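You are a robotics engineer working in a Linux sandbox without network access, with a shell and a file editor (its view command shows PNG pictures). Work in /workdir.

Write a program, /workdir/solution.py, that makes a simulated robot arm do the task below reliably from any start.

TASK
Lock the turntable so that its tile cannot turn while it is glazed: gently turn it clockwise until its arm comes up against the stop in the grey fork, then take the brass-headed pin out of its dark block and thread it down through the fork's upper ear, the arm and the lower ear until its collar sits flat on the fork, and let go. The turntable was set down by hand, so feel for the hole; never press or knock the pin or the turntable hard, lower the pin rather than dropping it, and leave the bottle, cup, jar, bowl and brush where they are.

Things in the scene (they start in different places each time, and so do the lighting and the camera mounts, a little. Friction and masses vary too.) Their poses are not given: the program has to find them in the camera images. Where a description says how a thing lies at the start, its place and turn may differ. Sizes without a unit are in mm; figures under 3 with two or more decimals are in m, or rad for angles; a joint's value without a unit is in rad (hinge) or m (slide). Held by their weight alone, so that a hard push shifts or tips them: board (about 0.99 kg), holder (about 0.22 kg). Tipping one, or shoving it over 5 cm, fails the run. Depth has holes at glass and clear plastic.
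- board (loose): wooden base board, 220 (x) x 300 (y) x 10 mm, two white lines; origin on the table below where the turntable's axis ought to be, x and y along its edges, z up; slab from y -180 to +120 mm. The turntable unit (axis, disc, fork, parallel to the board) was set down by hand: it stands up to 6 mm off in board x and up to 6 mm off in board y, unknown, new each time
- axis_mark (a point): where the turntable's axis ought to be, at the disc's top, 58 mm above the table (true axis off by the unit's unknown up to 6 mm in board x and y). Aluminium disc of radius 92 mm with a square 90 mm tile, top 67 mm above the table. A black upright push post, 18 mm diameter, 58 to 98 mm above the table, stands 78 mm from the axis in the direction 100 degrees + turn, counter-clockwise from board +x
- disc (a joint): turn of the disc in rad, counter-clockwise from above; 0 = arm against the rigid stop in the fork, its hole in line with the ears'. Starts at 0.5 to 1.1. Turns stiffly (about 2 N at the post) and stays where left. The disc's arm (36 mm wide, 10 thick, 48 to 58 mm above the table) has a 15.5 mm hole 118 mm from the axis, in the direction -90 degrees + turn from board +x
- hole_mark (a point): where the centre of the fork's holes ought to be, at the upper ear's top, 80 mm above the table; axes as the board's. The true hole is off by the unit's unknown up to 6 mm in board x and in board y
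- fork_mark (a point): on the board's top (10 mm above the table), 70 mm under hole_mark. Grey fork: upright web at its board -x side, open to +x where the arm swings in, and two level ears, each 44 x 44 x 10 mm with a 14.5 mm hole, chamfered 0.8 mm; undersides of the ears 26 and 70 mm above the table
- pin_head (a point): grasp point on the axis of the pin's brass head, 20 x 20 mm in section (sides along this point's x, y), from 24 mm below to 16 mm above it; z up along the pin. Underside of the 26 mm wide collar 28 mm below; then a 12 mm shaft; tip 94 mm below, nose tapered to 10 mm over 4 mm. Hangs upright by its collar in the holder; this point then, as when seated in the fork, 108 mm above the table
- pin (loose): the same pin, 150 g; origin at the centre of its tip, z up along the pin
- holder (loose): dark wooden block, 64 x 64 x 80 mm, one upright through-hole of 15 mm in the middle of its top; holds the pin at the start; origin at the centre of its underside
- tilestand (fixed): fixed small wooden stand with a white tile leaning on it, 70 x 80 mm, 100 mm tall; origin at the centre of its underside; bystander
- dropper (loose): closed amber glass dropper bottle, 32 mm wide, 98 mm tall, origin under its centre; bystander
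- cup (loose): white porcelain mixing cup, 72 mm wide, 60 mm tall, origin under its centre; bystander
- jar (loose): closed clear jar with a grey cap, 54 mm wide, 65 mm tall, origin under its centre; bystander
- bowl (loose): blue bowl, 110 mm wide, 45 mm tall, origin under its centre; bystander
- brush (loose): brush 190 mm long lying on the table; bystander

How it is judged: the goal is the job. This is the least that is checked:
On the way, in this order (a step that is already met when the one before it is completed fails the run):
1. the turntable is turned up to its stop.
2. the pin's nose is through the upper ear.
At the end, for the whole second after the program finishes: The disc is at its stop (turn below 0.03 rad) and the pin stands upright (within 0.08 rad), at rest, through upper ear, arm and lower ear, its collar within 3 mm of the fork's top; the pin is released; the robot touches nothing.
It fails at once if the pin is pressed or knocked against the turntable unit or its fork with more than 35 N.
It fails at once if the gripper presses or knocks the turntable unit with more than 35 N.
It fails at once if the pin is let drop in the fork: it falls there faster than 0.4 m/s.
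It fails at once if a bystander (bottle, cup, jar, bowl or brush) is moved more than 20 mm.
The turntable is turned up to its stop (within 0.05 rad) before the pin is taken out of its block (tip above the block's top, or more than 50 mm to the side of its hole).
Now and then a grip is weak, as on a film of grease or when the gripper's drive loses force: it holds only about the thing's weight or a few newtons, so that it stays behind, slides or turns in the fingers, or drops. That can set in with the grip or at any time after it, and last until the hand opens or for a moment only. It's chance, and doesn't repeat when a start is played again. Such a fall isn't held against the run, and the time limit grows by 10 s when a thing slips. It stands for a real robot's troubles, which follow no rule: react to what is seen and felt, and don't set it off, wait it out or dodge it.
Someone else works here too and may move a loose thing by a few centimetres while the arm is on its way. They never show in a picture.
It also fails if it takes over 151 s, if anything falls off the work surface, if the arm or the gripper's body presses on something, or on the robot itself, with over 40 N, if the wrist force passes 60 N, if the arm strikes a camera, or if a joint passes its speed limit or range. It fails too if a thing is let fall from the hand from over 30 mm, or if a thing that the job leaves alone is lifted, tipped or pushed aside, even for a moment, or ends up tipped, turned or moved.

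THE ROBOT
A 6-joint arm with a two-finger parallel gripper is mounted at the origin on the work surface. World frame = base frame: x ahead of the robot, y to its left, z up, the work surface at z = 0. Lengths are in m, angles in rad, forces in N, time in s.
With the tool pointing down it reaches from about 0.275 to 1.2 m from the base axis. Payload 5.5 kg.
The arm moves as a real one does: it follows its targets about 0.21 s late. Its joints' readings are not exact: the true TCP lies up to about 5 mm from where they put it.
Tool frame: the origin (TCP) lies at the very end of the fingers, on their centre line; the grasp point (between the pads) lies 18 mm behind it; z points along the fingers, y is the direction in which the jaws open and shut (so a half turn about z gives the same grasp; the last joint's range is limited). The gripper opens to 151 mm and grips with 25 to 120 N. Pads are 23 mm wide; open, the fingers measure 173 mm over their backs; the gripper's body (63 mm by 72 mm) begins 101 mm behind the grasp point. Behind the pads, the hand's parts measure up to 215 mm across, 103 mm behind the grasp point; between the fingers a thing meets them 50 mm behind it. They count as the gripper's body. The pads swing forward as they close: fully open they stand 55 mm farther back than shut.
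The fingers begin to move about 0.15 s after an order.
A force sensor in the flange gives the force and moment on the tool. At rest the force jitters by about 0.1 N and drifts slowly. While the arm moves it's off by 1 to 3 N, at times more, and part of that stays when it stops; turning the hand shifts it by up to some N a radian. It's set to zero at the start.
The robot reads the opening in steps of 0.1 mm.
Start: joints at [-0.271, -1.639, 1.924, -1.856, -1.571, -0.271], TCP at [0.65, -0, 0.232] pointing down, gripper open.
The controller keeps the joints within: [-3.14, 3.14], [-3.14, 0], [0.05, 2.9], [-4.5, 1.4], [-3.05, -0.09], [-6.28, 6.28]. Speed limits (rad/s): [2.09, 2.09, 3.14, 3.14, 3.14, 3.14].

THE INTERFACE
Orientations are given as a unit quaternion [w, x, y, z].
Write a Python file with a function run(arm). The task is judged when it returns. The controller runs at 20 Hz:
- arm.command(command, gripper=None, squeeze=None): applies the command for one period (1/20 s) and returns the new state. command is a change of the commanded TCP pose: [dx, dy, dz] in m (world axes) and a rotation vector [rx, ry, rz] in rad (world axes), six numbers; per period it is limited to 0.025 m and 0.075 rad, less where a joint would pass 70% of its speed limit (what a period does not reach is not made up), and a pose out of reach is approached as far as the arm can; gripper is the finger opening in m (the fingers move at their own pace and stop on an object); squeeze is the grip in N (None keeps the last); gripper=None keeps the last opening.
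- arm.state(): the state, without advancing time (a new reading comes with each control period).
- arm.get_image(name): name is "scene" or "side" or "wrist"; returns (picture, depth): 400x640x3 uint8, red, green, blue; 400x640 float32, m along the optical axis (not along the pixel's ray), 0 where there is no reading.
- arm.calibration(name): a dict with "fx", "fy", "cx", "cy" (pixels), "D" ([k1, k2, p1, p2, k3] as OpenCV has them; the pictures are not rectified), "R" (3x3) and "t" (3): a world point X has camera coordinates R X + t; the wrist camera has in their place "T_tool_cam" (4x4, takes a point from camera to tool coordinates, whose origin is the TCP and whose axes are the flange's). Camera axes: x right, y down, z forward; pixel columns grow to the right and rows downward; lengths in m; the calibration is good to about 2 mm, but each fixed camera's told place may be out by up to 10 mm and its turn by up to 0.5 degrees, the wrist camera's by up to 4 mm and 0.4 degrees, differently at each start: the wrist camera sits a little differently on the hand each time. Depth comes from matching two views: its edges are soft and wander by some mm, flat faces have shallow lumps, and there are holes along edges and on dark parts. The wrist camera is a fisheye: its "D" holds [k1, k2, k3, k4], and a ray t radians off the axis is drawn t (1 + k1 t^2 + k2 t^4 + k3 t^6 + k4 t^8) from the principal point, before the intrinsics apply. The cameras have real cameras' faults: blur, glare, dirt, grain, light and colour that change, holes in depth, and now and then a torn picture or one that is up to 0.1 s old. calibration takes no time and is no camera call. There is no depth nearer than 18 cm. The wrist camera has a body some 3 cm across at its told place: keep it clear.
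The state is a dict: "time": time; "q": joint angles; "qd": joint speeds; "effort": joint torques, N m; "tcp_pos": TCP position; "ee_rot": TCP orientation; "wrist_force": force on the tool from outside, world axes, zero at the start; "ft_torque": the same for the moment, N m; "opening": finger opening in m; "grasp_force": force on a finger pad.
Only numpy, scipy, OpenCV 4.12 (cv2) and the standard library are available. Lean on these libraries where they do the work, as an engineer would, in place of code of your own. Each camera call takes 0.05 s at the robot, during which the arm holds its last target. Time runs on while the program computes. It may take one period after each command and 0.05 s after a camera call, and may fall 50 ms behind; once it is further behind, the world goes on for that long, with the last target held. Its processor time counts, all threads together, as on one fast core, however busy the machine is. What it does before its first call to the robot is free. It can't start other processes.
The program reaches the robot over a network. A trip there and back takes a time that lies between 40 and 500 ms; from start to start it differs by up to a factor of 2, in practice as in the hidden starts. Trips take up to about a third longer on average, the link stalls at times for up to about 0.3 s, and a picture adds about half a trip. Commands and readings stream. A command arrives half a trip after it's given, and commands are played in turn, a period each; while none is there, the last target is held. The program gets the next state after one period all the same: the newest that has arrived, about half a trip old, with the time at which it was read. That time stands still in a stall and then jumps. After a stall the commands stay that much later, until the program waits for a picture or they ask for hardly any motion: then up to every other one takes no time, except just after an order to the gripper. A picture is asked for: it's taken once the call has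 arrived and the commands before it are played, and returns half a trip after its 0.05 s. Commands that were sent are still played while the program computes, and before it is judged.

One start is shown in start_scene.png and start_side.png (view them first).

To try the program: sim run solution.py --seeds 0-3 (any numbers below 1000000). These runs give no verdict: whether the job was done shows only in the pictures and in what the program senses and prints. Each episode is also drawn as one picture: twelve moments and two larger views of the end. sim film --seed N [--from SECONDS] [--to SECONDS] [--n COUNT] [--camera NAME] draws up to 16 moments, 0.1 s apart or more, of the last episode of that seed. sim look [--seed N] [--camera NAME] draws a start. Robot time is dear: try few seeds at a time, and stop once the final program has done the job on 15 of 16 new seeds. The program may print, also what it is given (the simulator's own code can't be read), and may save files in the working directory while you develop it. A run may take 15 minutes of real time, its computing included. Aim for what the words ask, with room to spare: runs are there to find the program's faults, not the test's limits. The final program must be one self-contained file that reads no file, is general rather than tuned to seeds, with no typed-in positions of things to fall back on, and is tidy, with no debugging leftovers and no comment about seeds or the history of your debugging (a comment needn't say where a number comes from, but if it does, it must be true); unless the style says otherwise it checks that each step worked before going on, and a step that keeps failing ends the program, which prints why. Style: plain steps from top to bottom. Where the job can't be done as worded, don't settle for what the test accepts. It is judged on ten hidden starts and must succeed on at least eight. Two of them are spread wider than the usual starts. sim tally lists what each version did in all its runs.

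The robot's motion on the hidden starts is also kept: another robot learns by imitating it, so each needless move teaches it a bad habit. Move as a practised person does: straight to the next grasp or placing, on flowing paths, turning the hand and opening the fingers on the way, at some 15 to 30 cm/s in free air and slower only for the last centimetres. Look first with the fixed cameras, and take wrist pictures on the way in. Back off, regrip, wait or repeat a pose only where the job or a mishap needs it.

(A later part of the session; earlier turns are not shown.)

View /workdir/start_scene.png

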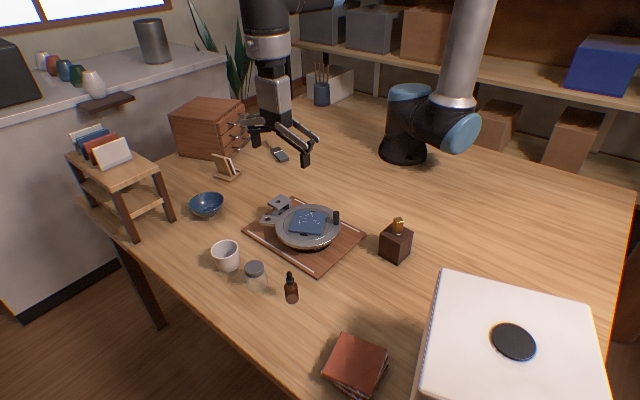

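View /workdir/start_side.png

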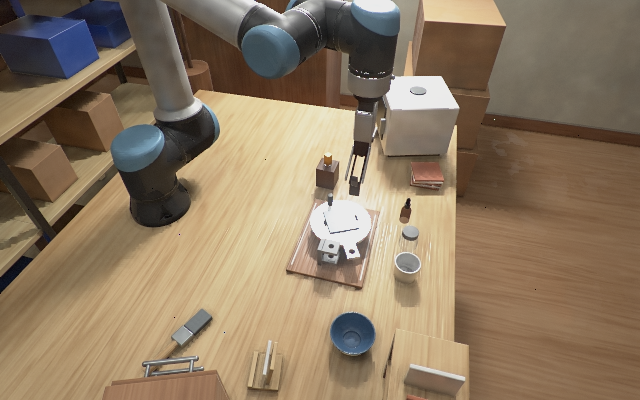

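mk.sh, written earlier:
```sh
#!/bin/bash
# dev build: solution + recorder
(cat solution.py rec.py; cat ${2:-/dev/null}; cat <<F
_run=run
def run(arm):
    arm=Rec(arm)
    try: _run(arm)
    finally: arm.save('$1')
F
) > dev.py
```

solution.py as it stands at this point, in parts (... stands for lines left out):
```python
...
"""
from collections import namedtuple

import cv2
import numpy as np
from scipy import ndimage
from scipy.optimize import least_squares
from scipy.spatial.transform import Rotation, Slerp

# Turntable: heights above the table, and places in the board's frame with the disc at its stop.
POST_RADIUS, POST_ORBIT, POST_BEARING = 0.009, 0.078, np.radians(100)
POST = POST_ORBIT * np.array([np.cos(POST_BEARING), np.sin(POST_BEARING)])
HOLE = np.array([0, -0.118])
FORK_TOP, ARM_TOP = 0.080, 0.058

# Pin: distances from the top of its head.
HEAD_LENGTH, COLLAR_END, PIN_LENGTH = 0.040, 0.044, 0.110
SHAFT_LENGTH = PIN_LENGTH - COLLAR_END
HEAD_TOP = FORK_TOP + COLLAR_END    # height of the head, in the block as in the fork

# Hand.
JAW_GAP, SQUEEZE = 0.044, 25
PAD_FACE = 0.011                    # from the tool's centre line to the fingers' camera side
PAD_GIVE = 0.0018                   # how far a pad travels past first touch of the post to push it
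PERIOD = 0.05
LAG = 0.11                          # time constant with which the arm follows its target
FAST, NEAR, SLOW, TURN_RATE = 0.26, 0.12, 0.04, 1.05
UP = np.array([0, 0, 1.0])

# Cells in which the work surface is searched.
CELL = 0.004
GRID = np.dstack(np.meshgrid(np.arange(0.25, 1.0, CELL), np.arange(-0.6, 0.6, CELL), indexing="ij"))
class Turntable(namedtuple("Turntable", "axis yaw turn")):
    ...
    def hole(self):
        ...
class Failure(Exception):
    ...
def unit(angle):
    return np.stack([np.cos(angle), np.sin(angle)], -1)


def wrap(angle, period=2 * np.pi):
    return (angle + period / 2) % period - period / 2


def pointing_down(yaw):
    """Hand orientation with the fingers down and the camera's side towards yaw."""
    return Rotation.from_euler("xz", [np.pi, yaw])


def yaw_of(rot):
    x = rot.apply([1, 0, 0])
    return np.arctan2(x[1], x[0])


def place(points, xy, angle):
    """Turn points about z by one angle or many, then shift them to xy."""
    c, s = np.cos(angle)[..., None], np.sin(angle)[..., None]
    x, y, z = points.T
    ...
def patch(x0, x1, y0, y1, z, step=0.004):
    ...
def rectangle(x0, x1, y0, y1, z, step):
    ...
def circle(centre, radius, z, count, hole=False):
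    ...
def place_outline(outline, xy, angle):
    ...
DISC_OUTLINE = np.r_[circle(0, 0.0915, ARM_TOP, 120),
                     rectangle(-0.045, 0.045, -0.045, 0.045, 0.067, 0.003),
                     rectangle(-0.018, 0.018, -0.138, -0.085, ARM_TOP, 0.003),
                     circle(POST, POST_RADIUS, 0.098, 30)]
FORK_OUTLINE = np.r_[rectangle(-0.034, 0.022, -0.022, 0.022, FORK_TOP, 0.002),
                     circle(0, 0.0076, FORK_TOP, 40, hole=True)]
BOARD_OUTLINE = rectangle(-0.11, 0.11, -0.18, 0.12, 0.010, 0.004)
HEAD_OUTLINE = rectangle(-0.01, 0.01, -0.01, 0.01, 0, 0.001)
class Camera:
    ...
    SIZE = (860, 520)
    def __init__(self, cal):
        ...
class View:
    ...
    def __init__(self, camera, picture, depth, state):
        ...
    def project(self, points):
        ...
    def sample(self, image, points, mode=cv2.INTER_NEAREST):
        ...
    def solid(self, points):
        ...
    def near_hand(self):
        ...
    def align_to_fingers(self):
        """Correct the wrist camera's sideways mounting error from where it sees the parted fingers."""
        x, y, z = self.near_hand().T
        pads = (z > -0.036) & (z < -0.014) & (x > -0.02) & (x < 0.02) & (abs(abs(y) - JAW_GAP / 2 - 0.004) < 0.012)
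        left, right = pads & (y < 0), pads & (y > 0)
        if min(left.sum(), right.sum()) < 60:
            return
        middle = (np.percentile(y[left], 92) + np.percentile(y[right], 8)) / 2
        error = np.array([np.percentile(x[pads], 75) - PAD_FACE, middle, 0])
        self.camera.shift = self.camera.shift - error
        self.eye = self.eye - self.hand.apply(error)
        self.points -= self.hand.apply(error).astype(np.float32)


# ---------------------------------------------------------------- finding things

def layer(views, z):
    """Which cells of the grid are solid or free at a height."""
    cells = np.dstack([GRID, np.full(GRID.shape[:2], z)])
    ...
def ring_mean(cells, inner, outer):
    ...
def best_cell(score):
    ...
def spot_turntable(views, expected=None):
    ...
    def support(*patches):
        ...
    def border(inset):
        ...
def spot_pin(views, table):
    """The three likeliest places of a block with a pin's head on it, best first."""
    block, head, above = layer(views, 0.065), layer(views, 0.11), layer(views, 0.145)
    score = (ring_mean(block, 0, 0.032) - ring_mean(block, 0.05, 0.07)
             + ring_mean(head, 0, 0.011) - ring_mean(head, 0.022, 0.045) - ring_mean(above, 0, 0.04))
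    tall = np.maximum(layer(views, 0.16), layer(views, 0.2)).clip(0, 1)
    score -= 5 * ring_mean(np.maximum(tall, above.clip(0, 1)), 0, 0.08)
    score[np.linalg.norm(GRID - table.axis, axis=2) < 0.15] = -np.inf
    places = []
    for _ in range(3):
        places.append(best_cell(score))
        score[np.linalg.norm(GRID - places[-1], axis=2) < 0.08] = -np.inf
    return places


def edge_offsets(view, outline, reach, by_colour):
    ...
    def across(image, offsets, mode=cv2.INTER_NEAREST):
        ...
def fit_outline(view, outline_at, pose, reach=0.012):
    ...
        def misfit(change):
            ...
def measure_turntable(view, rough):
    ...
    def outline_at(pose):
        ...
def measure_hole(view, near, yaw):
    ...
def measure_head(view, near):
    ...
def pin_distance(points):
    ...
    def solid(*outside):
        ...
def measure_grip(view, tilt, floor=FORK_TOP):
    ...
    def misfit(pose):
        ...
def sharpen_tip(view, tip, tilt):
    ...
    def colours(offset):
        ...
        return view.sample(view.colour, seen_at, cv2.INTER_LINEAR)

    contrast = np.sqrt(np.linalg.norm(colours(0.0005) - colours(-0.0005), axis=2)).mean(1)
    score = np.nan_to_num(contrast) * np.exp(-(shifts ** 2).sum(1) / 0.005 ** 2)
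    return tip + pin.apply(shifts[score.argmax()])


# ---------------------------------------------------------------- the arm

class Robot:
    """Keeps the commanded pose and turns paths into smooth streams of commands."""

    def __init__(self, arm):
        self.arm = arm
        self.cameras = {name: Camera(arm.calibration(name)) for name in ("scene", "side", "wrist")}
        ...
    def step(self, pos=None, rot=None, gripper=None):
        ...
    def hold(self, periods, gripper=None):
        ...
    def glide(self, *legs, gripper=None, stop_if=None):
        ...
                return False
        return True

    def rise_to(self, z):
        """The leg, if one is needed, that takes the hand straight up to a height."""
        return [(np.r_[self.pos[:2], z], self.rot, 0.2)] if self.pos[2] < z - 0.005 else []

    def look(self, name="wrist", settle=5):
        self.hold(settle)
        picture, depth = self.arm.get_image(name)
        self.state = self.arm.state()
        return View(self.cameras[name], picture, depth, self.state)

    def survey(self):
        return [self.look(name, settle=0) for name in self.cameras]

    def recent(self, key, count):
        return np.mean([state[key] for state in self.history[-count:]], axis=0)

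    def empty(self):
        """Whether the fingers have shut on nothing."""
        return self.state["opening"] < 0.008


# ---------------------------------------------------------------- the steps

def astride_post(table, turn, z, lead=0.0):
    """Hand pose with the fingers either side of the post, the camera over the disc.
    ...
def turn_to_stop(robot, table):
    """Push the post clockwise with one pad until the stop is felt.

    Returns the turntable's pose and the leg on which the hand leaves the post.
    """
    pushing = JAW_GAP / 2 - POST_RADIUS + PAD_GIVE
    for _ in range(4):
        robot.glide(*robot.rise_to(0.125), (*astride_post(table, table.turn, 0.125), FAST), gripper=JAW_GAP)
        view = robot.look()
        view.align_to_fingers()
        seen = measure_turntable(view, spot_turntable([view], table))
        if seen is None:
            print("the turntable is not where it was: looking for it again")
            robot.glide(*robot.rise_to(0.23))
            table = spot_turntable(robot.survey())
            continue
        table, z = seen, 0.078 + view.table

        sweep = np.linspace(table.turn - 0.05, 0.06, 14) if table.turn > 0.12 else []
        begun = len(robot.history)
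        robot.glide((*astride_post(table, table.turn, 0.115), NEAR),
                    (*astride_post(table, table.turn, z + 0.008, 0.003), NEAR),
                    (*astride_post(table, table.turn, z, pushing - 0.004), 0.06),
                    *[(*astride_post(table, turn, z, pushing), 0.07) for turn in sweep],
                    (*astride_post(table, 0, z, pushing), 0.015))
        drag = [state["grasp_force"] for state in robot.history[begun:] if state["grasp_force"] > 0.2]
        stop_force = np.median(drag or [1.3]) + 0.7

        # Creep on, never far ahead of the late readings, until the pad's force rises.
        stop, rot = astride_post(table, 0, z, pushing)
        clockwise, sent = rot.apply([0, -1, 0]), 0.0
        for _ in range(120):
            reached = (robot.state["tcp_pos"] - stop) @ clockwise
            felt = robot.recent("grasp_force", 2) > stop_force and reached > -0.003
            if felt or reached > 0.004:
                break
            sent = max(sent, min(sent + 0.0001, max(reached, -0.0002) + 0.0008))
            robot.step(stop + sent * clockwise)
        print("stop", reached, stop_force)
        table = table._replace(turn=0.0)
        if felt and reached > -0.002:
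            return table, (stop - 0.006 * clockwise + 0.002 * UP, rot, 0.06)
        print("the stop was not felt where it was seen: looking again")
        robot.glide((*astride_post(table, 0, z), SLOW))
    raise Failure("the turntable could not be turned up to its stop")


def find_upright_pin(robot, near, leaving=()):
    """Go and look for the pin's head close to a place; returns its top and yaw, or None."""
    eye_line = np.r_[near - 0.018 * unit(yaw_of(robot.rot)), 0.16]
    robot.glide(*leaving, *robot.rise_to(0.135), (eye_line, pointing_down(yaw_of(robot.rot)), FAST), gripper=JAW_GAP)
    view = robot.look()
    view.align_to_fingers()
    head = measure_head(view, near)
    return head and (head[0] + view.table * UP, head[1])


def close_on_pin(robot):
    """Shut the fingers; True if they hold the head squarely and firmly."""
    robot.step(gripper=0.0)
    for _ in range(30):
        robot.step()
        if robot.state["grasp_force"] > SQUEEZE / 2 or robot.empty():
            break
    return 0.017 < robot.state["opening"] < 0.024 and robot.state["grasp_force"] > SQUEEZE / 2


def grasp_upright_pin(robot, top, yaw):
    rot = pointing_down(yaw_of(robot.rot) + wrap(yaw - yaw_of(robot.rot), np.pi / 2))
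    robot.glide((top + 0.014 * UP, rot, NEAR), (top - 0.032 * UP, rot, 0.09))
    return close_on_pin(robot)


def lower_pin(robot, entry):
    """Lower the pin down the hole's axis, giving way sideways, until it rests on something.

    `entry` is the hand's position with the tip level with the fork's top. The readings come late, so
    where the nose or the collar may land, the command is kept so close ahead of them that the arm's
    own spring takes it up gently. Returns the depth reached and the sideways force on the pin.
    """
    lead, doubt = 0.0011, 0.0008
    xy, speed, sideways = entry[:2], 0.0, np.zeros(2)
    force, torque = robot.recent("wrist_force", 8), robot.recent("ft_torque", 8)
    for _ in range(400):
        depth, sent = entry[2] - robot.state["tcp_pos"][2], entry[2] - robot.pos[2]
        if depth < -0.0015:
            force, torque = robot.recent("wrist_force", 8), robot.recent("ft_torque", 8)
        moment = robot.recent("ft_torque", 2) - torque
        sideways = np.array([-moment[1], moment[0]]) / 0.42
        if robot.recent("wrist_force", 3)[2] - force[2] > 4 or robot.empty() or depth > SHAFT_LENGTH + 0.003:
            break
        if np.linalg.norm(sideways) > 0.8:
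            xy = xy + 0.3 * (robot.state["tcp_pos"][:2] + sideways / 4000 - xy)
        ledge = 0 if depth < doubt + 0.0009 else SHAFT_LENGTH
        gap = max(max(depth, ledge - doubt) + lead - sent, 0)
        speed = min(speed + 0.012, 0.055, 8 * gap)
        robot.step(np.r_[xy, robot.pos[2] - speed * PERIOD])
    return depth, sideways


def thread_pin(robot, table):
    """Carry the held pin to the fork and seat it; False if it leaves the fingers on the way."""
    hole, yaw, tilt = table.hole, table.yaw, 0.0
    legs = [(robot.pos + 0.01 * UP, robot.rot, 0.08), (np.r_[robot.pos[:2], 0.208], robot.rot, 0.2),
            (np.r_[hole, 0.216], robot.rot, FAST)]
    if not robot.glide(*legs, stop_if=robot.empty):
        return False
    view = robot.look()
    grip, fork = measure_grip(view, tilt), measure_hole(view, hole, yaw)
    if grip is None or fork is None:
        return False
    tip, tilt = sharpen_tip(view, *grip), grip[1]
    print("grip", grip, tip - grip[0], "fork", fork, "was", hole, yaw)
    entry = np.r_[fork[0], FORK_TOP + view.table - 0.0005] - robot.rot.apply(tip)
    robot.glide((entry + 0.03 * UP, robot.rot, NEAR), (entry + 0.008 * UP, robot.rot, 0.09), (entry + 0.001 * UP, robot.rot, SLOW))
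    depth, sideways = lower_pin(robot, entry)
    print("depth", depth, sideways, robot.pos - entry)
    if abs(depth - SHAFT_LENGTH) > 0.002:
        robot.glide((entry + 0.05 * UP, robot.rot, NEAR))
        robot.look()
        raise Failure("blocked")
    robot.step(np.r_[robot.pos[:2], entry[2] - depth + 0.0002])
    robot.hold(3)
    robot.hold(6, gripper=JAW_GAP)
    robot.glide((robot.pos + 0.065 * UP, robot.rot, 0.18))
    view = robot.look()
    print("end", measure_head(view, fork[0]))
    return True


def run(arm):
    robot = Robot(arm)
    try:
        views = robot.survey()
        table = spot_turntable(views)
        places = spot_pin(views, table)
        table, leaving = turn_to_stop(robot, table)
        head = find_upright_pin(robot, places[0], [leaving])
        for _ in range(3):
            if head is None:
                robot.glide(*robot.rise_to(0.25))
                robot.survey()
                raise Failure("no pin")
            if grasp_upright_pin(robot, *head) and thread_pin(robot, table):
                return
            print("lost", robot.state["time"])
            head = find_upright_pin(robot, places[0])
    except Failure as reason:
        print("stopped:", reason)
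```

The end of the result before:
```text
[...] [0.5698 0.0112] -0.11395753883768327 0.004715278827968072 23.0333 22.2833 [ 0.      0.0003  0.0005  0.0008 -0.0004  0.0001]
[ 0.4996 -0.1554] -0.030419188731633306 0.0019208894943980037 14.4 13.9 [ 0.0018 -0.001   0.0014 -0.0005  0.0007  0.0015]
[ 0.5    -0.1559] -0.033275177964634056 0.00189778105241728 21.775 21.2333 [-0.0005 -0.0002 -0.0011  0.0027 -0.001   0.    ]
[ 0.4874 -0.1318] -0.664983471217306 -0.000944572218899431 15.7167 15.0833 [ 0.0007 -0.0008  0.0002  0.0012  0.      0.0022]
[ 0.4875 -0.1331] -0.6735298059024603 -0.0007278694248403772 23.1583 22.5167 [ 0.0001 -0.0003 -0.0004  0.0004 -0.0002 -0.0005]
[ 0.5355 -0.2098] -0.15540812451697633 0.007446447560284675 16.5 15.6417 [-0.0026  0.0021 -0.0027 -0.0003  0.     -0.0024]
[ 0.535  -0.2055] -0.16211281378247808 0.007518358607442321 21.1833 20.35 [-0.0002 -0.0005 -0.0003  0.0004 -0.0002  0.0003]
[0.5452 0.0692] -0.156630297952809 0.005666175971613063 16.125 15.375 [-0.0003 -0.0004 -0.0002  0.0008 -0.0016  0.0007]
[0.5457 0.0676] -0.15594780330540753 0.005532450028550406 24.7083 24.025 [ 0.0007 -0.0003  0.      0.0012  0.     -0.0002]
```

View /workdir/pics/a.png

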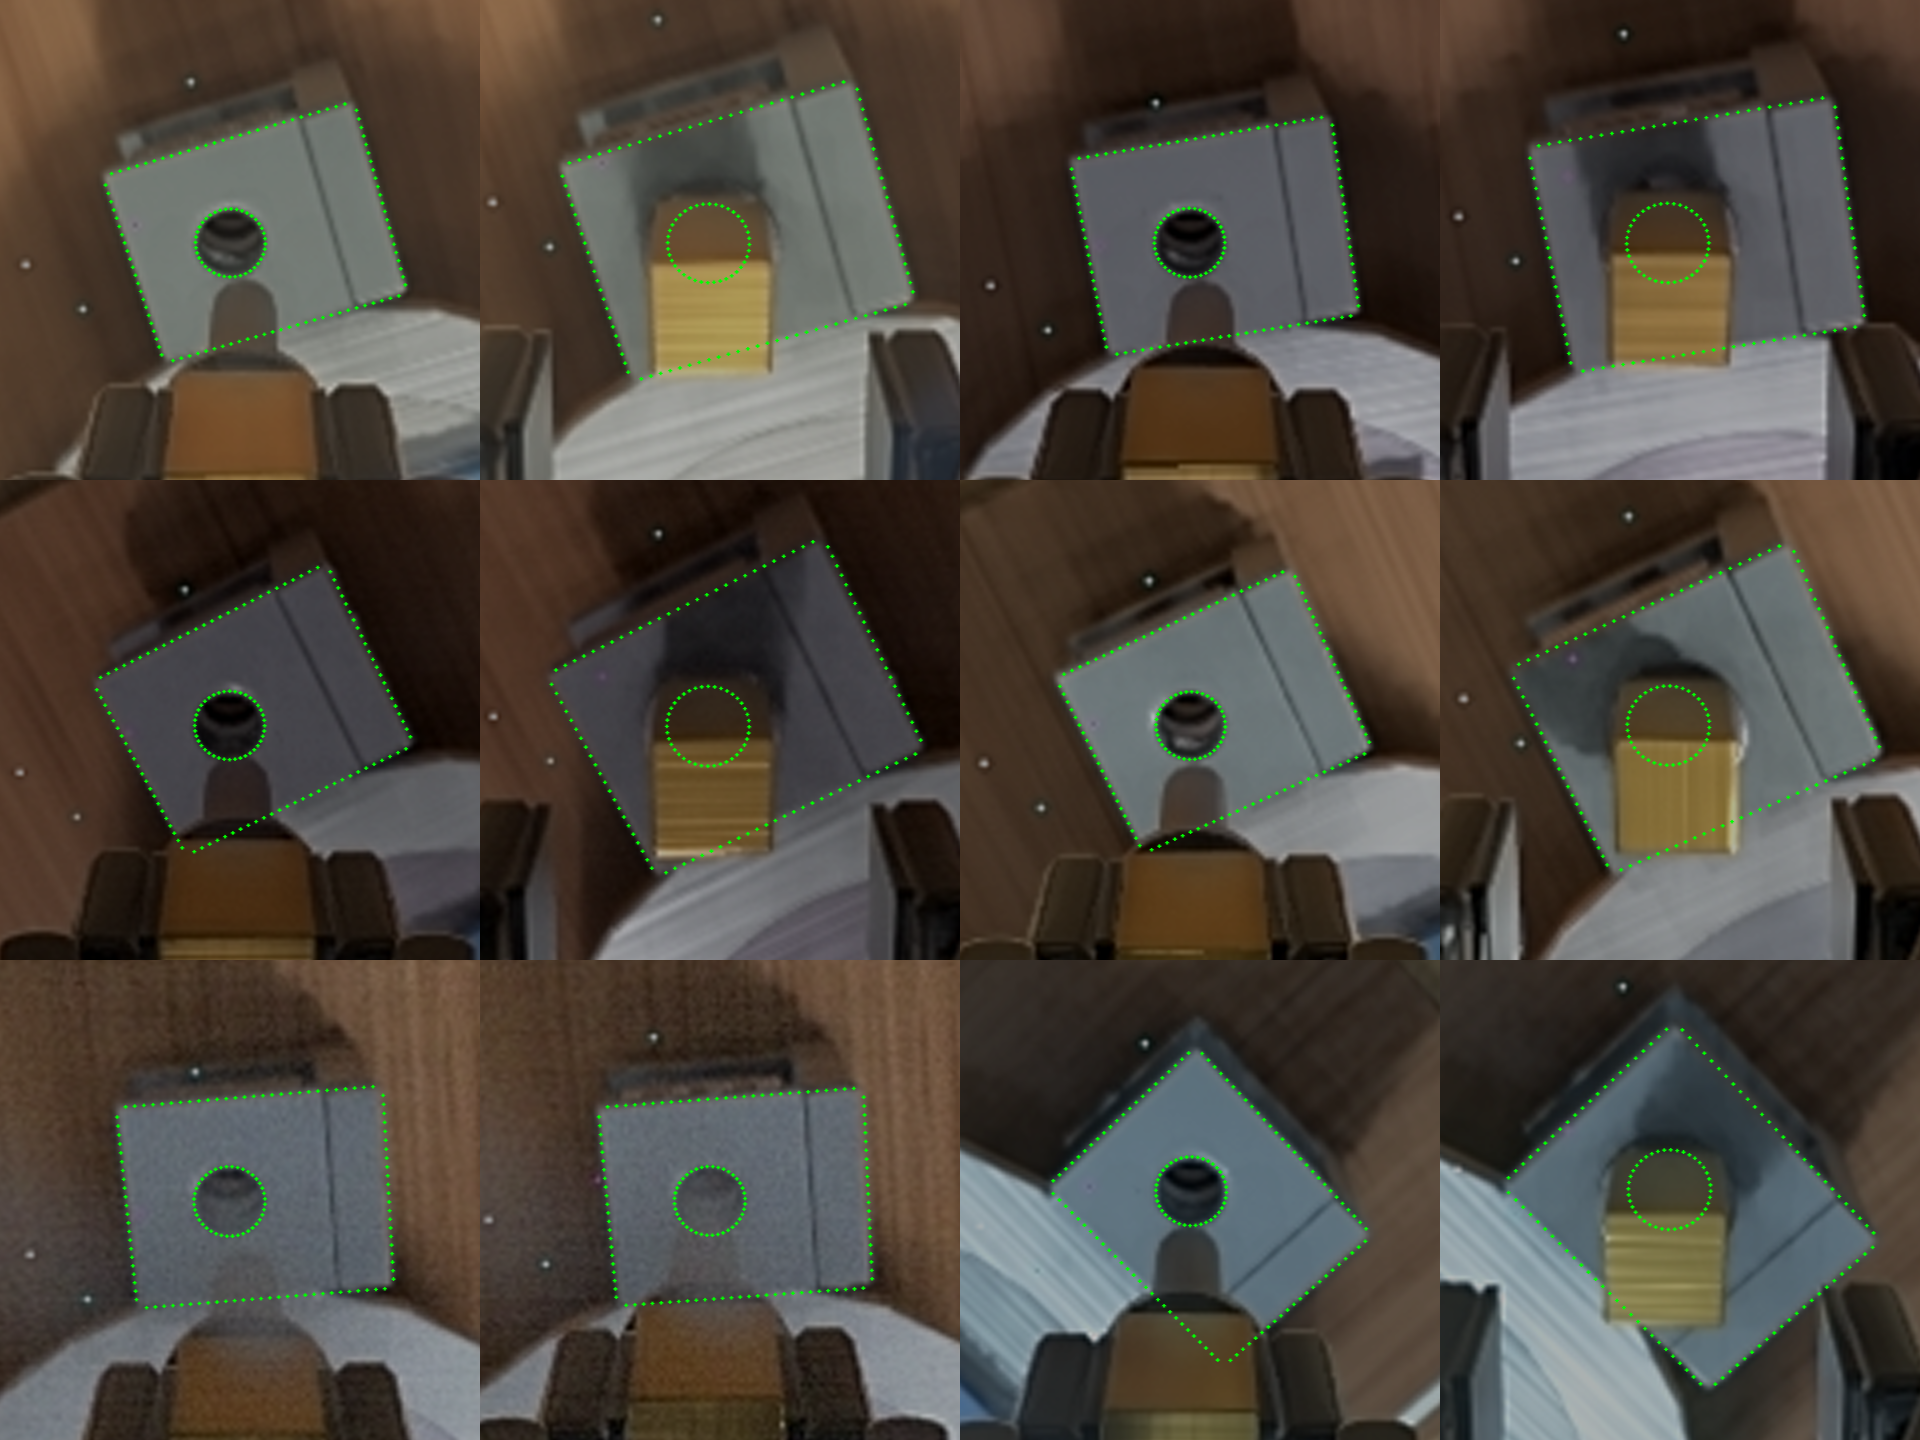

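```bash
cd /workdir; cat > v5.py <<'E'
from solution import *
import pickle,glob,time,sys
np.set_printoptions(precision=1,suppress=True,linewidth=200)
for f in sorted(glob.glob('data/[ab]_*')):
    d=pickle.load(open(f,'rb'));cams={n:Camera(c) for n,c in d['cal'].items()}
    mk=lambda k:View(cams[d['ims'][k][0]],*d['ims'][k][1:4]);o=[]
    for k in range(3,len(d['ims'])):
        if d['ims'][k][3]['opening']<.04: continue
        v=mk(k);v.align_to_fingers();x,y,z=v.near_hand().T
        m=(abs(x)<.007)&(abs(abs(y)-.0265)<.0015)&(abs(z+.043)<.01)
        o+=[np.r_[v.camera.shift[:2]*1000,m.sum(),np.median(z[m])*1000,v.table*1000,(v.table+np.median(z[m]))*1000]]
    print(*o)
v=mk(0);P=v.points[(v.height>.15)&(v.points[...,1]>.3)&(v.points[...,0]>.45)&(v.points[...,0]<1)];print(np.percentile(P*1000,[1,50,99],axis=0))
E
python3 v5.py; python3 plot.py b 0 1 2 3:6:9 3:16:24 4:16:22
```

View /workdir/pics/a.png

```text
[  3.6  -1.  241.  -44.9   1.9 -43. ] [  3.5  -1.1 229.  -44.9   3.3 -41.5] [  3.2  -1.6 265.  -44.3   4.2 -40.2]
[  1.7   2.1 195.  -46.3   3.8 -42.5] [  1.4   0.9 145.  -45.9   5.  -40.9] [  1.3   0.8 149.  -45.8   5.  -40.7]
[  2.6  -3.2 212.  -46.2   3.3 -42.9] [  1.9  -3.5 224.  -46.1   4.1 -42. ] [  1.5  -3.5 219.  -45.7   3.7 -42. ] [  2.5  -3.  235.  -46.    6.1 -39.9]
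[  3.5  -1.1 247.  -44.7   2.7 -42. ] [  3.7  -0.9 269.  -44.7   3.3 -41.5] [  3.4  -1.8 238.  -44.8   3.2 -41.6]
[  0.3  -1.6 243.  -46.4   4.4 -42. ] [ -0.5  -2.4 243.  -45.9   4.5 -41.4] [ -0.2  -2.2 247.  -46.2   4.7 -41.5]
[ -2.1  -1.5  96.  -43.7   1.6 -42.1] [ -1.9  -1.6 130.  -44.1   2.  -42.1] [ -1.7  -2.4 150.  -43.9   1.9 -42. ]
[  0.2  -1.3 197.  -41.9  -1.  -42.9] [ -0.   -1.6 243.  -41.5  -0.6 -42.2] [ -0.6  -2.  195.  -41.4  -0.7 -42.1]
[  0.2  -1.7 186.  -48.2   6.7 -41.5] [ -0.2  -3.  220.  -48.3   6.9 -41.3]
[ -0.1  -0.1 205.  -46.8   4.9 -41.9] [ -0.2   0.1 201.  -46.9   5.3 -41.6] [  0.    0.5 200.  -46.6   5.5 -41. ]
[[632.7 452.  190. ]
 [760.1 570.8 219.7]
 [894.5 689.2 225.4]]
```

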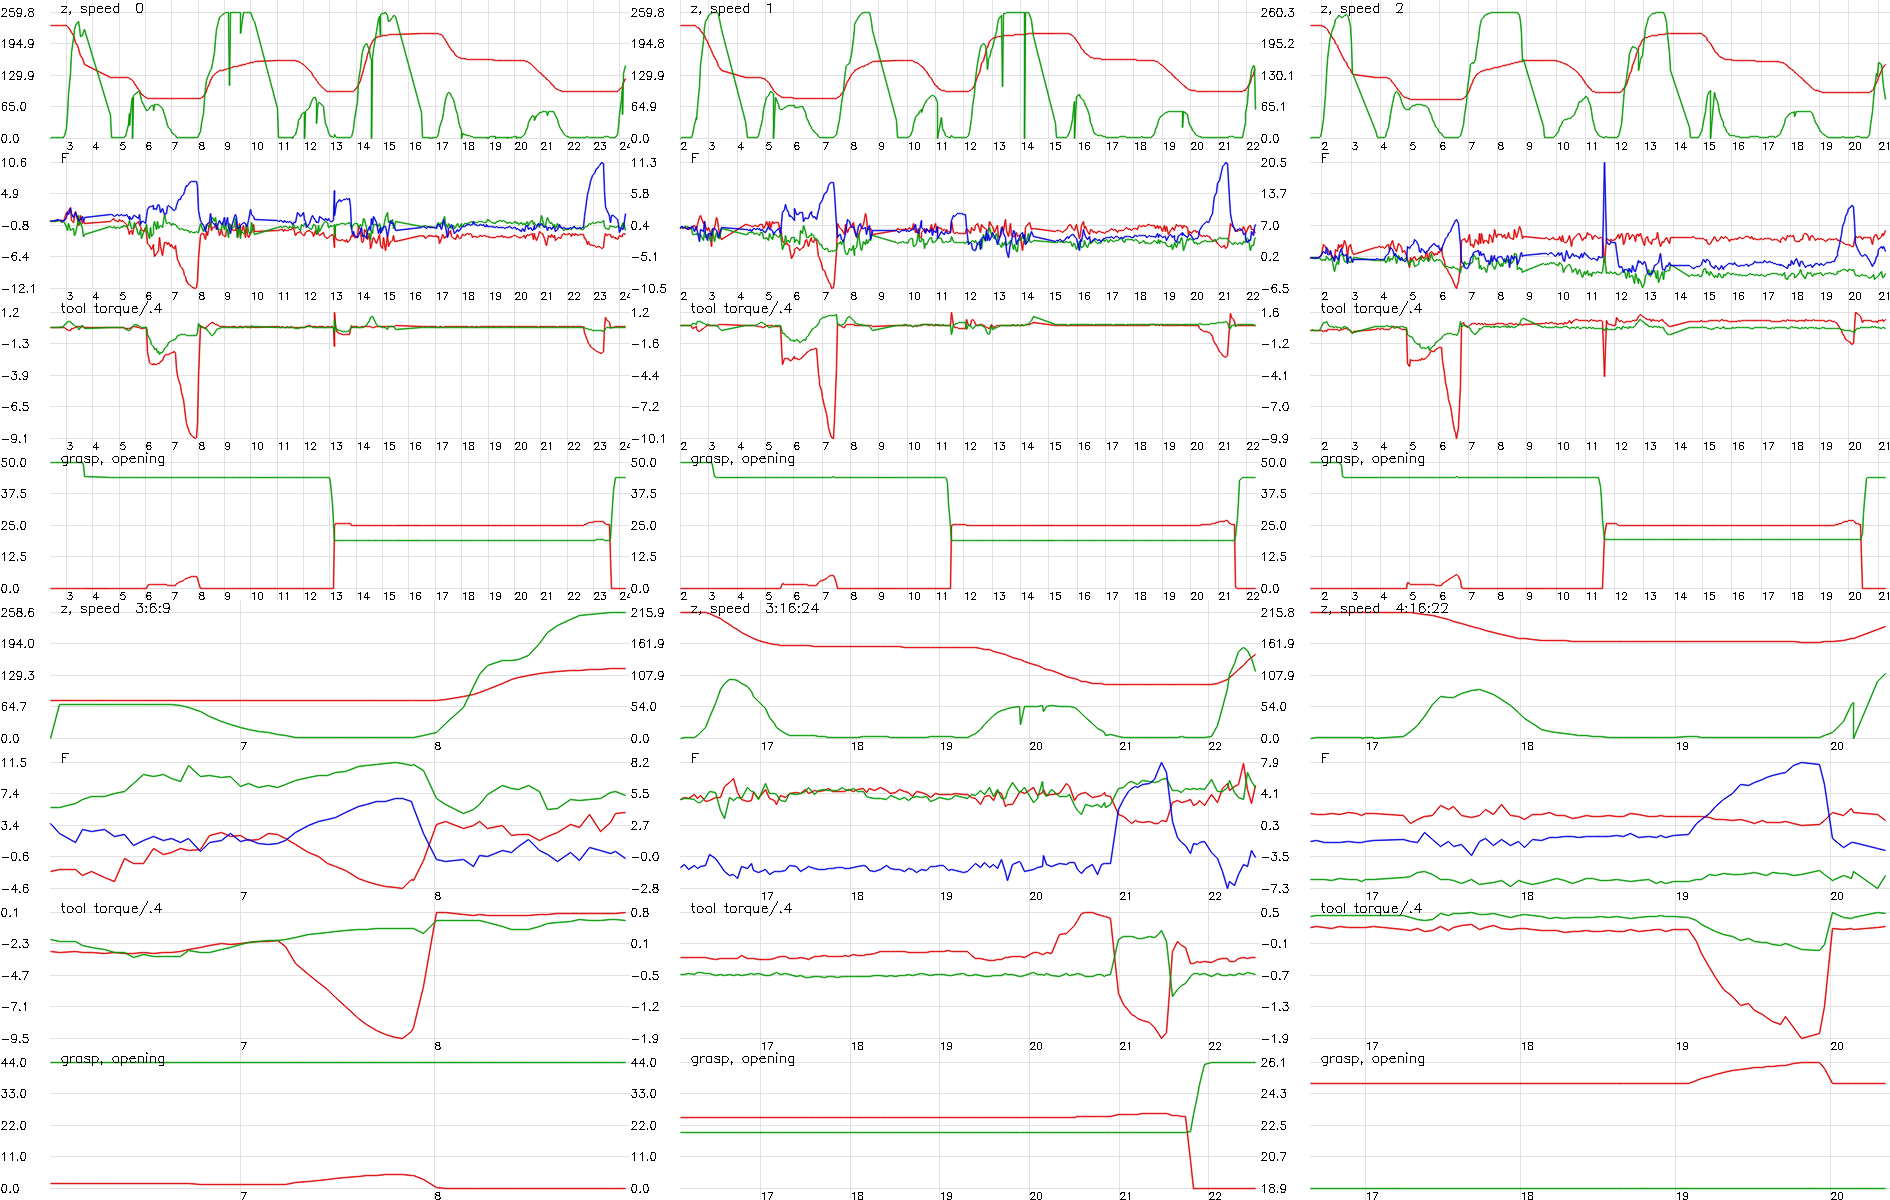

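```bash
cd /workdir; python3 - <<'E'
s=open('solution.py').read()
def rep(a,b):
    global s
    assert s.count(a)==1,a
    s=s.replace(a,b)
rep('''PAD_GIVE = 0.0018                   # how far a pad travels past first touch of the post to push it
''','''PAD_HEEL = 0.042                    # from the TCP back to the pads' rear edge, at JAW_GAP
PAD_GIVE = 0.0012                   # how far a pad travels past first touch of the post to push it
''')
rep('''Correct the wrist camera's sideways mounting error from''','''Correct the wrist camera's mounting error from''')
rep('''        if min(left.sum(), right.sum()) < 60:
            return
        middle = (np.percentile(y[left], 92) + np.percentile(y[right], 8)) / 2
        error = np.array([np.percentile(x[pads], 75) - PAD_FACE, middle, 0])
        self.camera.shift = self.camera.shift - error
        self.eye = self.eye - self.hand.apply(error)
        self.points -= self.hand.apply(error).astype(np.float32)
''','''        if min(left.sum(), right.sum()) < 60:
            return
        ahead = np.percentile(x[pads], 75) - PAD_FACE
        aside = (np.percentile(y[left], 92) + np.percentile(y[right], 8)) / 2
        heels = ((abs(x - ahead) < 0.007) & (abs(abs(y - aside) - JAW_GAP / 2 - 0.0045) < 0.0015)
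                 & (abs(z + PAD_HEEL) < 0.011))
        error = np.array([ahead, aside, np.median(z[heels]) + PAD_HEEL if heels.sum() > 30 else 0])
        self.camera.shift = self.camera.shift - error
        error = self.hand.apply(error)
        self.eye[:2] -= error[:2]
        self.points[..., :2] -= error[:2].astype(np.float32)
        self.table -= error[2]
        self.tcp[2] += error[2]
''')
rep('''"""The three likeliest places of a block with a pin's head on it, best first."""''','''"""The likeliest place of a block with a pin's head on it."""''')
rep('''    places = []
    for _ in range(3):
        places.append(best_cell(score))
        score[np.linalg.norm(GRID - places[-1], axis=2) < 0.08] = -np.inf
    return places
''','''    return best_cell(score)
''')
rep('''# ---------------------------------------------------------------- the arm
''','''def lying_pin_guesses(view, cell=0.002):
    """Places (top of the head) and headings at which a pin-shaped ridge shows in the heights."""
    depth = np.nan_to_num(view.depth)
    smooth = cv2.dilate(depth, np.ones((3, 3))) - cv2.erode(depth, np.ones((3, 3))) < 0.012
    points = view.points[smooth & (abs(view.height - 0.05) < 0.07)]
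    corner = view.tcp[:2] - 0.3
    index = ((points[:, :2] - corner) / cell).astype(int)
    inside = ((index >= 0) & (index < 300)).all(1)
    heights = np.full((300, 300), -1, np.float32)
    np.maximum.at(heights, tuple(index[inside].T), points[inside, 2])
    brush = cv2.getStructuringElement(cv2.MORPH_ELLIPSE, (19, 19))
    ground = cv2.erode(np.where(heights < -0.5, 1, heights), brush)
    ground = cv2.dilate(np.where(ground > 0.5, 0, ground), brush)
    ridge = np.where(heights < -0.5, 0, np.where(heights - ground > 0.009, 1, -1)).astype(np.float32)

    offsets = np.mgrid[-36:37, -36:37].reshape(2, -1).T * cell
    headings = np.radians(np.arange(0, 360, 7.5))
    scores = []
    for heading in headings:
        along = place(np.c_[offsets, np.zeros(len(offsets))], (PIN_LENGTH / 2, 0), -heading)
        distance = pin_distance(along[:, ::-1])
        body, flank = distance < 0, (distance > 0.003) & (distance < 0.011)
        kernel = (body / body.sum() - flank / flank.sum()).reshape(73, 73)
        scores.append(cv2.filter2D(ridge, -1, kernel.astype(np.float32)))
    scores = np.array(scores)
    for _ in range(4):
        k, i, j = np.unravel_index(scores.argmax(), scores.shape)
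        yield corner + cell * np.array([i + 0.5, j + 0.5]) - PIN_LENGTH / 2 * unit(headings[k]), headings[k]
        alike = abs(wrap(headings - headings[k])) < 1.5
        scores[alike, max(i - 20, 0):i + 20, max(j - 20, 0):j + 20] = -np.inf


def measure_lying_pin(view):
    """Top of the head and axis (head to tip) of a fallen pin from a wrist picture, or None."""
    def frame(pose):
        return Rotation.from_euler("zyz", [pose[5], np.pi / 2 - pose[4], pose[3]])

    seen = view.points[view.height < 0.125]
    best, best_score = None, 0.7
    for xy, heading in lying_pin_guesses(view):
        along, across, _ = place(seen - np.r_[xy, 0], (0, 0), -heading).T
        spine = (abs(across) < np.where(along < HEAD_LENGTH, 0.008, 0.004)) & (along > 0.003) & (along < 0.105)
        if spine.sum() < 100:
            continue
        middle = seen[spine, 2] - np.where(along[spine] < COLLAR_END, 0.01, 0.006)
        slope, level, *_ = theilslopes(middle[::4], along[spine][::4])
        around = seen[(abs(across) < 0.016) & (along > -0.01) & (along < 0.12) & (seen[:, 2] > level + slope * along - 0.003)]
        around = around[::len(around) // 400 + 1]
        start = np.r_[xy, level, heading, np.arctan(slope), 0]

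        def misfit(change):
            pose = start + change
            return 1000 * np.r_[pin_distance(frame(pose).inv().apply(around - pose[:3])), 0.01 * change[5]]

        pose = start + least_squares(misfit, np.zeros(6), loss="cauchy", x_scale=[0.005] * 3 + [0.1] * 3, max_nfev=30).x
        # A true pin shows its own surface all along its axis, and free air beside it and past its ends.
        axis = np.linspace(0.004, 0.104, 26)[:, None] * UP
        on_axis = view.sample(view.points, (frame(pose).apply(axis) + pose[:3])[None])[0]
        on_pin = abs(pin_distance(frame(pose).inv().apply(np.nan_to_num(on_axis) - pose[:3]))) < 0.0025
        air = np.r_[axis[14:] + [-0.002, 0.012, 0], axis[14:] + [-0.002, -0.012, 0],
                    patch(-0.006, 0, -0.006, 0.006, -0.007), patch(-0.004, 0, -0.004, 0.004, PIN_LENGTH + 0.008)]
        score = on_pin.mean() - np.mean(view.solid((frame(pose).apply(air) + pose[:3])[None]) > 0) / 2
        if score > best_score:
            best, best_score = (pose[:3], frame(pose).apply(UP)), score
    return best


def hand_has_room(views, pos, rot):
    """Whether the arm can hold the hand in this pose without touching anything seen."""
    parts = [(0.012, 0.033, -0.04, -0.006), (0.022, 0.062, -0.12, -0.045), (0.045, 0.05, -0.24, -0.12),
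             (0.065, 0.065, -0.45, -0.24)]
    hand = [patch(-x, x, -y, y, z, 0.008) for x, y, z0, z1 in parts for z in np.arange(z1, z0, -0.008)]
    hand += [patch(0.05, 0.106, -0.024, 0.024, z, 0.008) for z in (-0.2, -0.22, -0.24)]
    hand = rot.apply(np.vstack(hand)) + pos
    hand = hand[(hand[:, 2] > pos[2] - 0.002) & (hand[:, 2] < 0.26)]
    hand = hand[abs(rot.inv().apply(hand - pos)[:, 1]) + np.linalg.norm(hand - pos, axis=1) / 2 > 0.04]
    blocked = sum(view.solid(hand[None]) * (2 if view.camera.on_wrist else 1) for view in views) > 0
    wrist = np.linalg.norm((pos + rot.apply([0, 0, -0.4]))[:2])
    return blocked.sum() <= 3 and 0.36 < wrist < 1.0


# ---------------------------------------------------------------- the arm
''')
rep('from scipy.spatial.transform import Rotation, Slerp\n','from scipy.spatial.transform import Rotation, Slerp\nfrom scipy.stats import theilslopes\n')
rep('''def pointing_down(yaw):
    """Hand orientation with the fingers down and the camera's side towards yaw."""
    return Rotation.from_euler("xz", [np.pi, yaw])


def yaw_of(rot):
    x = rot.apply([1, 0, 0])
    return np.arctan2(x[1], x[0])
''','''def pointing_down(yaw, lean=0.0):
    """Hand orientation with the fingers down and the camera's side towards yaw.

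    `lean` swings the fingers from straight down towards yaw.
    """
    return Rotation.from_euler("xyz", [np.pi, -lean, yaw])


def yaw_of(rot):
    y = rot.apply([0, 1, 0])
    return np.arctan2(y[0], -y[1])
''')
a=s.index('    def look(self');b=s.index('    def recent(')
s=s[:a]+'''    def settle(self):
        """Wait until the readings show the arm all but at rest on its target."""
        for _ in range(30):
            rot = Rotation.from_quat(self.state["ee_rot"], scalar_first=True)
            if np.linalg.norm(self.state["tcp_pos"] - self.pos) + 0.2 * (rot * self.rot.inv()).magnitude() < 0.002:
                return
            self.step()
        # A limit of the arm cut some command short: go on from where it really is.
        self.pos, self.rot = np.array(self.state["tcp_pos"]), rot

    def look(self, name="wrist"):
        self.settle()
        picture, depth = self.arm.get_image(name)
        self.state = self.arm.state()
        return View(self.cameras[name], picture, depth, self.state)

    def survey(self):
        return [self.look(name) for name in self.cameras]

'''+s[b:]
rep('''        print("stop", reached, stop_force)
''','')
rep('reached > -0.003','reached > -0.004')
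rep('+ 0.0008))\n','+ 0.0007))\n')
a=s.index('def find_upright_pin')
s=s[:a]+'''def find_upright_pin(robot, near, leaving=()):
    """Go and look for the pin's head close to a place; returns its top and yaw, or None."""
    yaw = yaw_of(robot.rot)
    robot.glide(*leaving, *robot.rise_to(0.135), (np.r_[near - 0.018 * unit(yaw), 0.16], pointing_down(yaw), FAST),
                gripper=JAW_GAP)
    view = robot.look()
    view.align_to_fingers()
    head = measure_head(view, near)
    return head and (head[0] + view.table * UP, head[1])


def find_pin_in_block(robot, table, near, leaving):
    for _ in range(4):
        head = find_upright_pin(robot, near, leaving)
        if head is not None:
            return head
        print("the pin is not where it was: looking for it again")
        robot.glide(*robot.rise_to(0.27))
        near, leaving = spot_pin(robot.survey(), table), ()
    raise Failure("the pin was not found in its block")


def close_on_pin(robot):
    """Shut the fingers; True if they hold the head squarely and firmly, else they open again."""
    robot.step(gripper=0.0)
    for _ in range(30):
        robot.step()
        if robot.state["grasp_force"] > SQUEEZE / 2 or robot.empty():
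            break
    if 0.017 < robot.state["opening"] < 0.024 and robot.state["grasp_force"] > SQUEEZE / 2:
        return True
    print("the grip did not take")
    robot.hold(8, gripper=JAW_GAP)
    return False


def take_upright_pin(robot, top, yaw):
    """Grip the head by two flats and draw the pin straight up; returns the legs of that lift, or None."""
    rot = pointing_down(yaw_of(robot.rot) + wrap(yaw - yaw_of(robot.rot), np.pi / 2))
    robot.glide((top + 0.014 * UP, rot, NEAR), (top - 0.032 * UP, rot, 0.09))
    if not close_on_pin(robot):
        return None
    return [(robot.pos + 0.01 * UP, rot, 0.08), (np.r_[robot.pos[:2], CARRY_HEIGHT - 0.008], rot, 0.2)]


def find_lying_pin(robot, near):
    """Look down around a place for the fallen pin; returns the top of its head and its axis."""
    rot = pointing_down(yaw_of(robot.rot))
    for ahead in (-0.05, 0.08, -0.18, -0.05):
        eye_line = near + ahead * unit(yaw_of(rot))
        robot.glide(*robot.rise_to(0.17), (np.r_[eye_line, 0.28], rot, FAST), gripper=JAW_GAP)
        pin = measure_lying_pin(robot.look())
        if pin is not None:
            return pin
    raise Failure("the pin fell and was not found again")


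def grip_pose(top, axis, lean):
    """Hand pose on a lying pin's head, the fingers leaning towards its tip and clear of the ground."""
    rot = pointing_down(np.arctan2(axis[1], axis[0]), lean)
    return top + (0.02 + 0.005 * np.sin(lean)) * axis + (0.0115 * np.sin(lean) - 0.0065) * UP, rot


def free_place(views, near):
    """The nearest clear spot of table, and a heading there, at which a leaning hand can take the pin."""
    clear = ring_mean((layer(views, 0.008) >= 0).astype(np.float32), 0, 0.075) < 0.02
    spots = GRID[::5, ::5][clear[::5, ::5]]
    for spot in spots[np.argsort(np.linalg.norm(spots - near, axis=1))][:60]:
        for side in (-1, 1):
            heading = np.arctan2(spot[1], spot[0]) + side * np.pi / 2
            axis = np.r_[unit(heading), 0]
            top = np.r_[spot, 0.0105] - PIN_LENGTH / 2 * axis
            if hand_has_room(views, *grip_pose(top, axis, LEANS[0])):
                return top, heading
    raise Failure("there is no room to take up the fallen pin")


def take_lying_pin(robot, table, near):
    """Take a fallen pin with the hand leaning, so that leaning the other way stands it upright.

    Where there is no room to lean, the pin is first laid down in a clear place.
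    Returns the legs of the lift and the pin's tilt between the pads, or None.
    """
    for _ in range(3):
        top, axis = find_lying_pin(robot, near)
        views = robot.survey()
        heading = np.arctan2(axis[1], axis[0])
        middle = top + PIN_LENGTH / 2 * axis
        robot.glide((np.r_[middle[:2] - 0.07 * unit(heading), top[2] + 0.15], pointing_down(heading), FAST))
        view = robot.look()
        view.align_to_fingers()
        top, axis = measure_lying_pin(view) or (top, axis)
        views.append(view)
        lean = next((lean for lean in (*LEANS, 0.0) if hand_has_room(views, *grip_pose(top, axis, lean))), None)
        if lean is None:
            raise Failure("the fallen pin lies where the hand cannot reach it")
        pos, rot = grip_pose(top + view.table * UP, axis, lean)
        robot.glide((pos + 0.1 * UP, rot, NEAR), (pos + 0.02 * UP, rot, NEAR), (pos, rot, SLOW))
        if not close_on_pin(robot):
            return None
        if lean > 0:
            tilt = np.arccos(axis @ rot.apply(UP))
            radial = np.arctan2(table.hole[1], table.hole[0])
            yaws = sorted(radial + np.radians([-120, -90, -60, 60, 90, 120]), key=lambda yaw: abs(wrap(yaw - heading)))
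            yaw = next((yaw for yaw in yaws if hand_has_room(views, np.r_[table.hole, 0.11], pointing_down(yaw, -tilt))),
                       yaws[0])
            return [(np.r_[pos[:2], CARRY_HEIGHT], rot, NEAR),
                    (np.r_[(pos[:2] + table.hole) / 2, CARRY_HEIGHT], pointing_down(yaw, -tilt), NEAR)], tilt
        top, heading = free_place(views, pos[:2])
        pitch = np.arcsin(axis[2])
        down, _ = grip_pose(top + (view.table + 0.004) * UP, np.r_[unit(heading), 0], 0.0)
        flat = pointing_down(heading, 0.07 - pitch)
        near = down[:2]
        if robot.glide((np.r_[pos[:2], 0.15], rot, NEAR), (np.r_[near, 0.15], flat, FAST),
                       (down + 0.02 * UP, flat, NEAR), (down, flat, SLOW), stop_if=robot.empty):
            robot.hold(4)
            robot.hold(8, gripper=JAW_GAP)
        else:
            near = robot.state["tcp_pos"][:2]
    raise Failure("the fallen pin could not be taken up")


def lower_pin(robot, entry, give_way):
    """Lower the pin down the hole's axis until it rests on something.

    `entry` is the hand's position with the tip level with the fork's top. The readings come late, so
    where the nose or the collar may land, the command is kept so close ahead of them that the arm's
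    own spring takes it up gently. With `give_way` the hand yields to the hole's sides, which it feels
    in the moment at the wrist. Returns the depth reached and the sideways force on the pin.
    """
    doubt = 0.0007
    xy, speed = entry[:2], 0.0
    force, torque = robot.recent("wrist_force", 8), robot.recent("ft_torque", 8)
    for _ in range(400):
        depth, sent = entry[2] - robot.state["tcp_pos"][2], entry[2] - robot.pos[2]
        if depth < -0.0015:
            force, torque = robot.recent("wrist_force", 8), robot.recent("ft_torque", 8)
        moment = robot.recent("ft_torque", 2) - torque
        sideways = give_way * np.array([-moment[1], moment[0]]) / SENSOR_TO_TIP
        if robot.recent("wrist_force", 3)[2] - force[2] > 4 or robot.empty() or depth > SHAFT_LENGTH + 0.003:
            break
        if np.linalg.norm(sideways) > 0.8:
            xy = xy + 0.3 * (robot.state["tcp_pos"][:2] + sideways / SIDEWAYS_STIFFNESS - xy)
        ledge, lead = (0, 0.0015) if depth < 0.0018 else (SHAFT_LENGTH, 0.001)
        gap = max(max(depth, ledge - doubt) + lead - sent, 0)
        speed = min(speed + 0.012, 0.055, 8 * gap)
        robot.step(np.r_[xy, robot.pos[2] - speed * PERIOD])
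    robot.step(np.r_[robot.pos[:2], entry[2] - depth + 0.0002])
    return depth, sideways


def feel_for_hole(robot, entry, give_way, wide):
    """Lower the pin at the entry and, if `wide`, on a ring around it until the nose goes in; returns the depth."""
    robot.glide((entry + 0.02 * UP, robot.rot, NEAR), (entry + 0.006 * UP, robot.rot, 0.07),
                (entry + 0.0005 * UP, robot.rot, SLOW))
    depth, sideways = lower_pin(robot, entry, give_way)
    for bearing in np.arctan2(sideways[1], sideways[0]) + np.radians([0, 60, -60, 120, -120, 180][:6 * wide]):
        if depth > 0.006 or robot.empty():
            break
        beside = entry + np.r_[0.0035 * unit(bearing), 0]
        robot.glide((np.r_[robot.pos[:2], entry[2] + 0.004], robot.rot, SLOW), (beside + 0.004 * UP, robot.rot, SLOW))
        robot.settle()
        depth, _ = lower_pin(robot, beside, give_way)
    return depth


def thread_pin(robot, table, lift, tilt):
    """Carry the pin to the fork and lower it until its collar sits; False if it leaves the fingers."""
    hole, yaw, rot = table.hole, table.yaw, lift[-1][1]
    tip = 0.078 * np.array([np.sin(tilt), 0, np.cos(tilt)])
    landings = 0
    for _ in range(7):
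        hover = np.r_[hole, CARRY_HEIGHT - 0.078] - rot.apply(tip)
        if not robot.glide(*lift, (hover, rot, FAST), stop_if=robot.empty):
            return False
        view = robot.look()
        if robot.empty():
            return False
        grip, fork, lift = measure_grip(view, tilt), measure_hole(view, hole, yaw), []
        if grip is None or fork is None:
            print("the pin or the fork is not seen clearly: looking again")
            continue
        (hole, yaw), tip, tilt = fork, sharpen_tip(view, *grip), grip[1]
        lean = (pointing_down(yaw_of(rot), -tilt) * rot.inv()).magnitude()
        if lean > 0.02:
            rot = pointing_down(yaw_of(rot), -tilt)
        if lean > 0.15:
            continue

        entry = np.r_[hole, FORK_TOP + view.table - 0.0007] - rot.apply(tip)
        if lean > 0.02:
            robot.glide((entry + 0.03 * UP, rot, NEAR))
        depth = feel_for_hole(robot, entry, give_way=abs(tilt) < 0.15, wide=landings > 0)
        if robot.empty():
            return False
        if abs(depth - SHAFT_LENGTH) < 0.002:
            return True
        if depth > 0.006:
            # The pin may have slid between the pads, so see how deep it really is.
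            view = robot.look()
            grip = measure_grip(view, tilt)
            if grip and (view.hand.apply(grip[0]) + view.tcp)[2] < FORK_TOP - SHAFT_LENGTH + 0.0025:
                return True
        print(f"the pin met something {1000 * depth:.0f} mm down: looking again")
        landings += 1
        lift = [(np.r_[robot.pos[:2], entry[2] + 0.02], rot, 0.06)]
    raise Failure("the pin could not be threaded through the fork")


def let_go(robot, table):
    """Open the fingers and rise; True if the pin is then seen seated in the fork."""
    robot.hold(2)
    robot.hold(6, gripper=JAW_GAP)
    robot.glide(*robot.rise_to(0.14), (np.r_[robot.pos[:2], 0.16], pointing_down(yaw_of(robot.rot)), 0.2))
    return any(pin_is_seated(robot.look(), table) for _ in range(2))


def pin_is_seated(view, table):
    head, fork = measure_head(view, table.hole), measure_hole(view, table.hole, table.yaw)
    hole = table.hole if fork is None else fork[0]
    return head is not None and np.linalg.norm(head[0][:2] - hole) < 0.006 and head[0][2] < HEAD_TOP + 0.0025


def lock_turntable(robot):
    # 1. Find the turntable and the pin's block.
    views = robot.survey()
    table = spot_turntable(views)
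    block = spot_pin(views, table)

    # 2. Turn the disc up to its stop.
    table, leaving = turn_to_stop(robot, table)

    # 3. Take the pin from its block.
    head = find_pin_in_block(robot, table, block, [leaving])
    block = head[0][:2]
    lift, tilt = take_upright_pin(robot, *head), 0.0

    for _ in range(5):
        # 4. Thread it through the fork, let go, and see that it sits.
        if lift and thread_pin(robot, table, lift, tilt) and let_go(robot, table):
            return

        # 5. If it slipped: it stands in the fork, stands in the block, or lies somewhere. Take it again.
        print("the pin is neither in the hand nor seen in the fork: looking for it")
        lost_at, lift, tilt = robot.last_held_at(), None, 0.0
        if np.linalg.norm(lost_at - table.hole) < 0.04 and let_go(robot, table):
            return
        head = np.linalg.norm(lost_at - block) < 0.05 and find_upright_pin(robot, block)
        if head:
            lift = take_upright_pin(robot, *head)
        else:
            lift, tilt = take_lying_pin(robot, table, lost_at) or (None, 0.0)
    raise Failure("the pin kept slipping")


def run(arm):
    try:
        lock_turntable(Robot(arm))
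        print("done: the pin is seated and the turntable locked")
    except Failure as reason:
        print("stopped:", reason)
'''
rep('''        return self.state["opening"] < 0.008
''','''        return self.state["opening"] < 0.008

    def last_held_at(self):
        """Over which point of the table the fingers last were as far apart as the pin's head is wide."""
        held = [state for state in self.history if 0.015 < state["opening"] < 0.03]
        return (held or self.history)[-1]["tcp_pos"][:2]
''')
rep('''UP = np''','''SENSOR_TO_TIP = 0.42                # lever from the force sensor to the held pin's tip
SIDEWAYS_STIFFNESS = 4000           # N/m, at the held pin's tip
CARRY_HEIGHT = 0.216                # clears the block and the post even if the pin has slid down
LEANS = (0.87, 0.7)                 # of the hand, for taking up a fallen pin
UP = np''')
open('solution.py','w').write(s)
E
cat > h_drop.py <<'E'
_cmd=Rec.command
def _c(s,c,gripper=None,squeeze=None):
    st=s.a.state()
    if not hasattr(s,'n'): s.n=0;s.trig=int(np.random.default_rng(time.time_ns()).integers(4,26))
    if s.n>0 or (.015<st['opening']<.022 and s.cmd[2]>.2): s.n+=1
    if s.n==s.trig: gripper=.024;print('HOOK drop',st['time'])
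    if s.n==s.trig+6: gripper=0.0
    return _cmd(s,c,gripper,squeeze)
Rec.command=_c
E
./mk.sh c h_drop.py; sim run dev.py --seeds 8-10
```

```text
seed 8: ran (23.63 s, 1.38 s of it while the program computed)
  peaks (forces smoothed over 0.04 s; joint_speed as a share of its limit): {'wrist_N': 9.63, 'joint_speed': 0.37}; upsets: ['board was moved 16 mm at 2.8 s']
  printed:
    HOOK drop 13.5667
    the pin is neither in the hand nor seen in the fork: looking for it
    stopped: the fallen pin lies where the hand cannot reach it
seed 9: ran (27.21 s, 1.62 s of it while the program computed)
  peaks (forces smoothed over 0.04 s; joint_speed as a share of its limit): {'wrist_N': 8.96, 'joint_speed': 0.35}; upsets: ['board was moved 22 mm at 2.4 s']
  printed:
    HOOK drop 13.5917
    the pin is neither in the hand nor seen in the fork: looking for it
    stopped: the fallen pin lies where the hand cannot reach it
seed 10: stopped at 36.78 s: the arm or the gripper's body pressed on something with over 40 N (36.78 s, 1.29 s of it while the program computed)
  peaks (forces smoothed over 0.04 s; joint_speed as a share of its limit): {'wrist_N': 52.24, 'joint_speed': 0.5}
  printed:
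    HOOK drop 17.0667
    the pin is neither in the hand nor seen in the fork: looking for it
seed 8 drawn, picture: /workdir/pics/film_24_8.png
seed 9 drawn, picture: /workdir/pics/film_24_9.png
seed 10 drawn, picture: /workdir/pics/film_24_10.png
3 run
```

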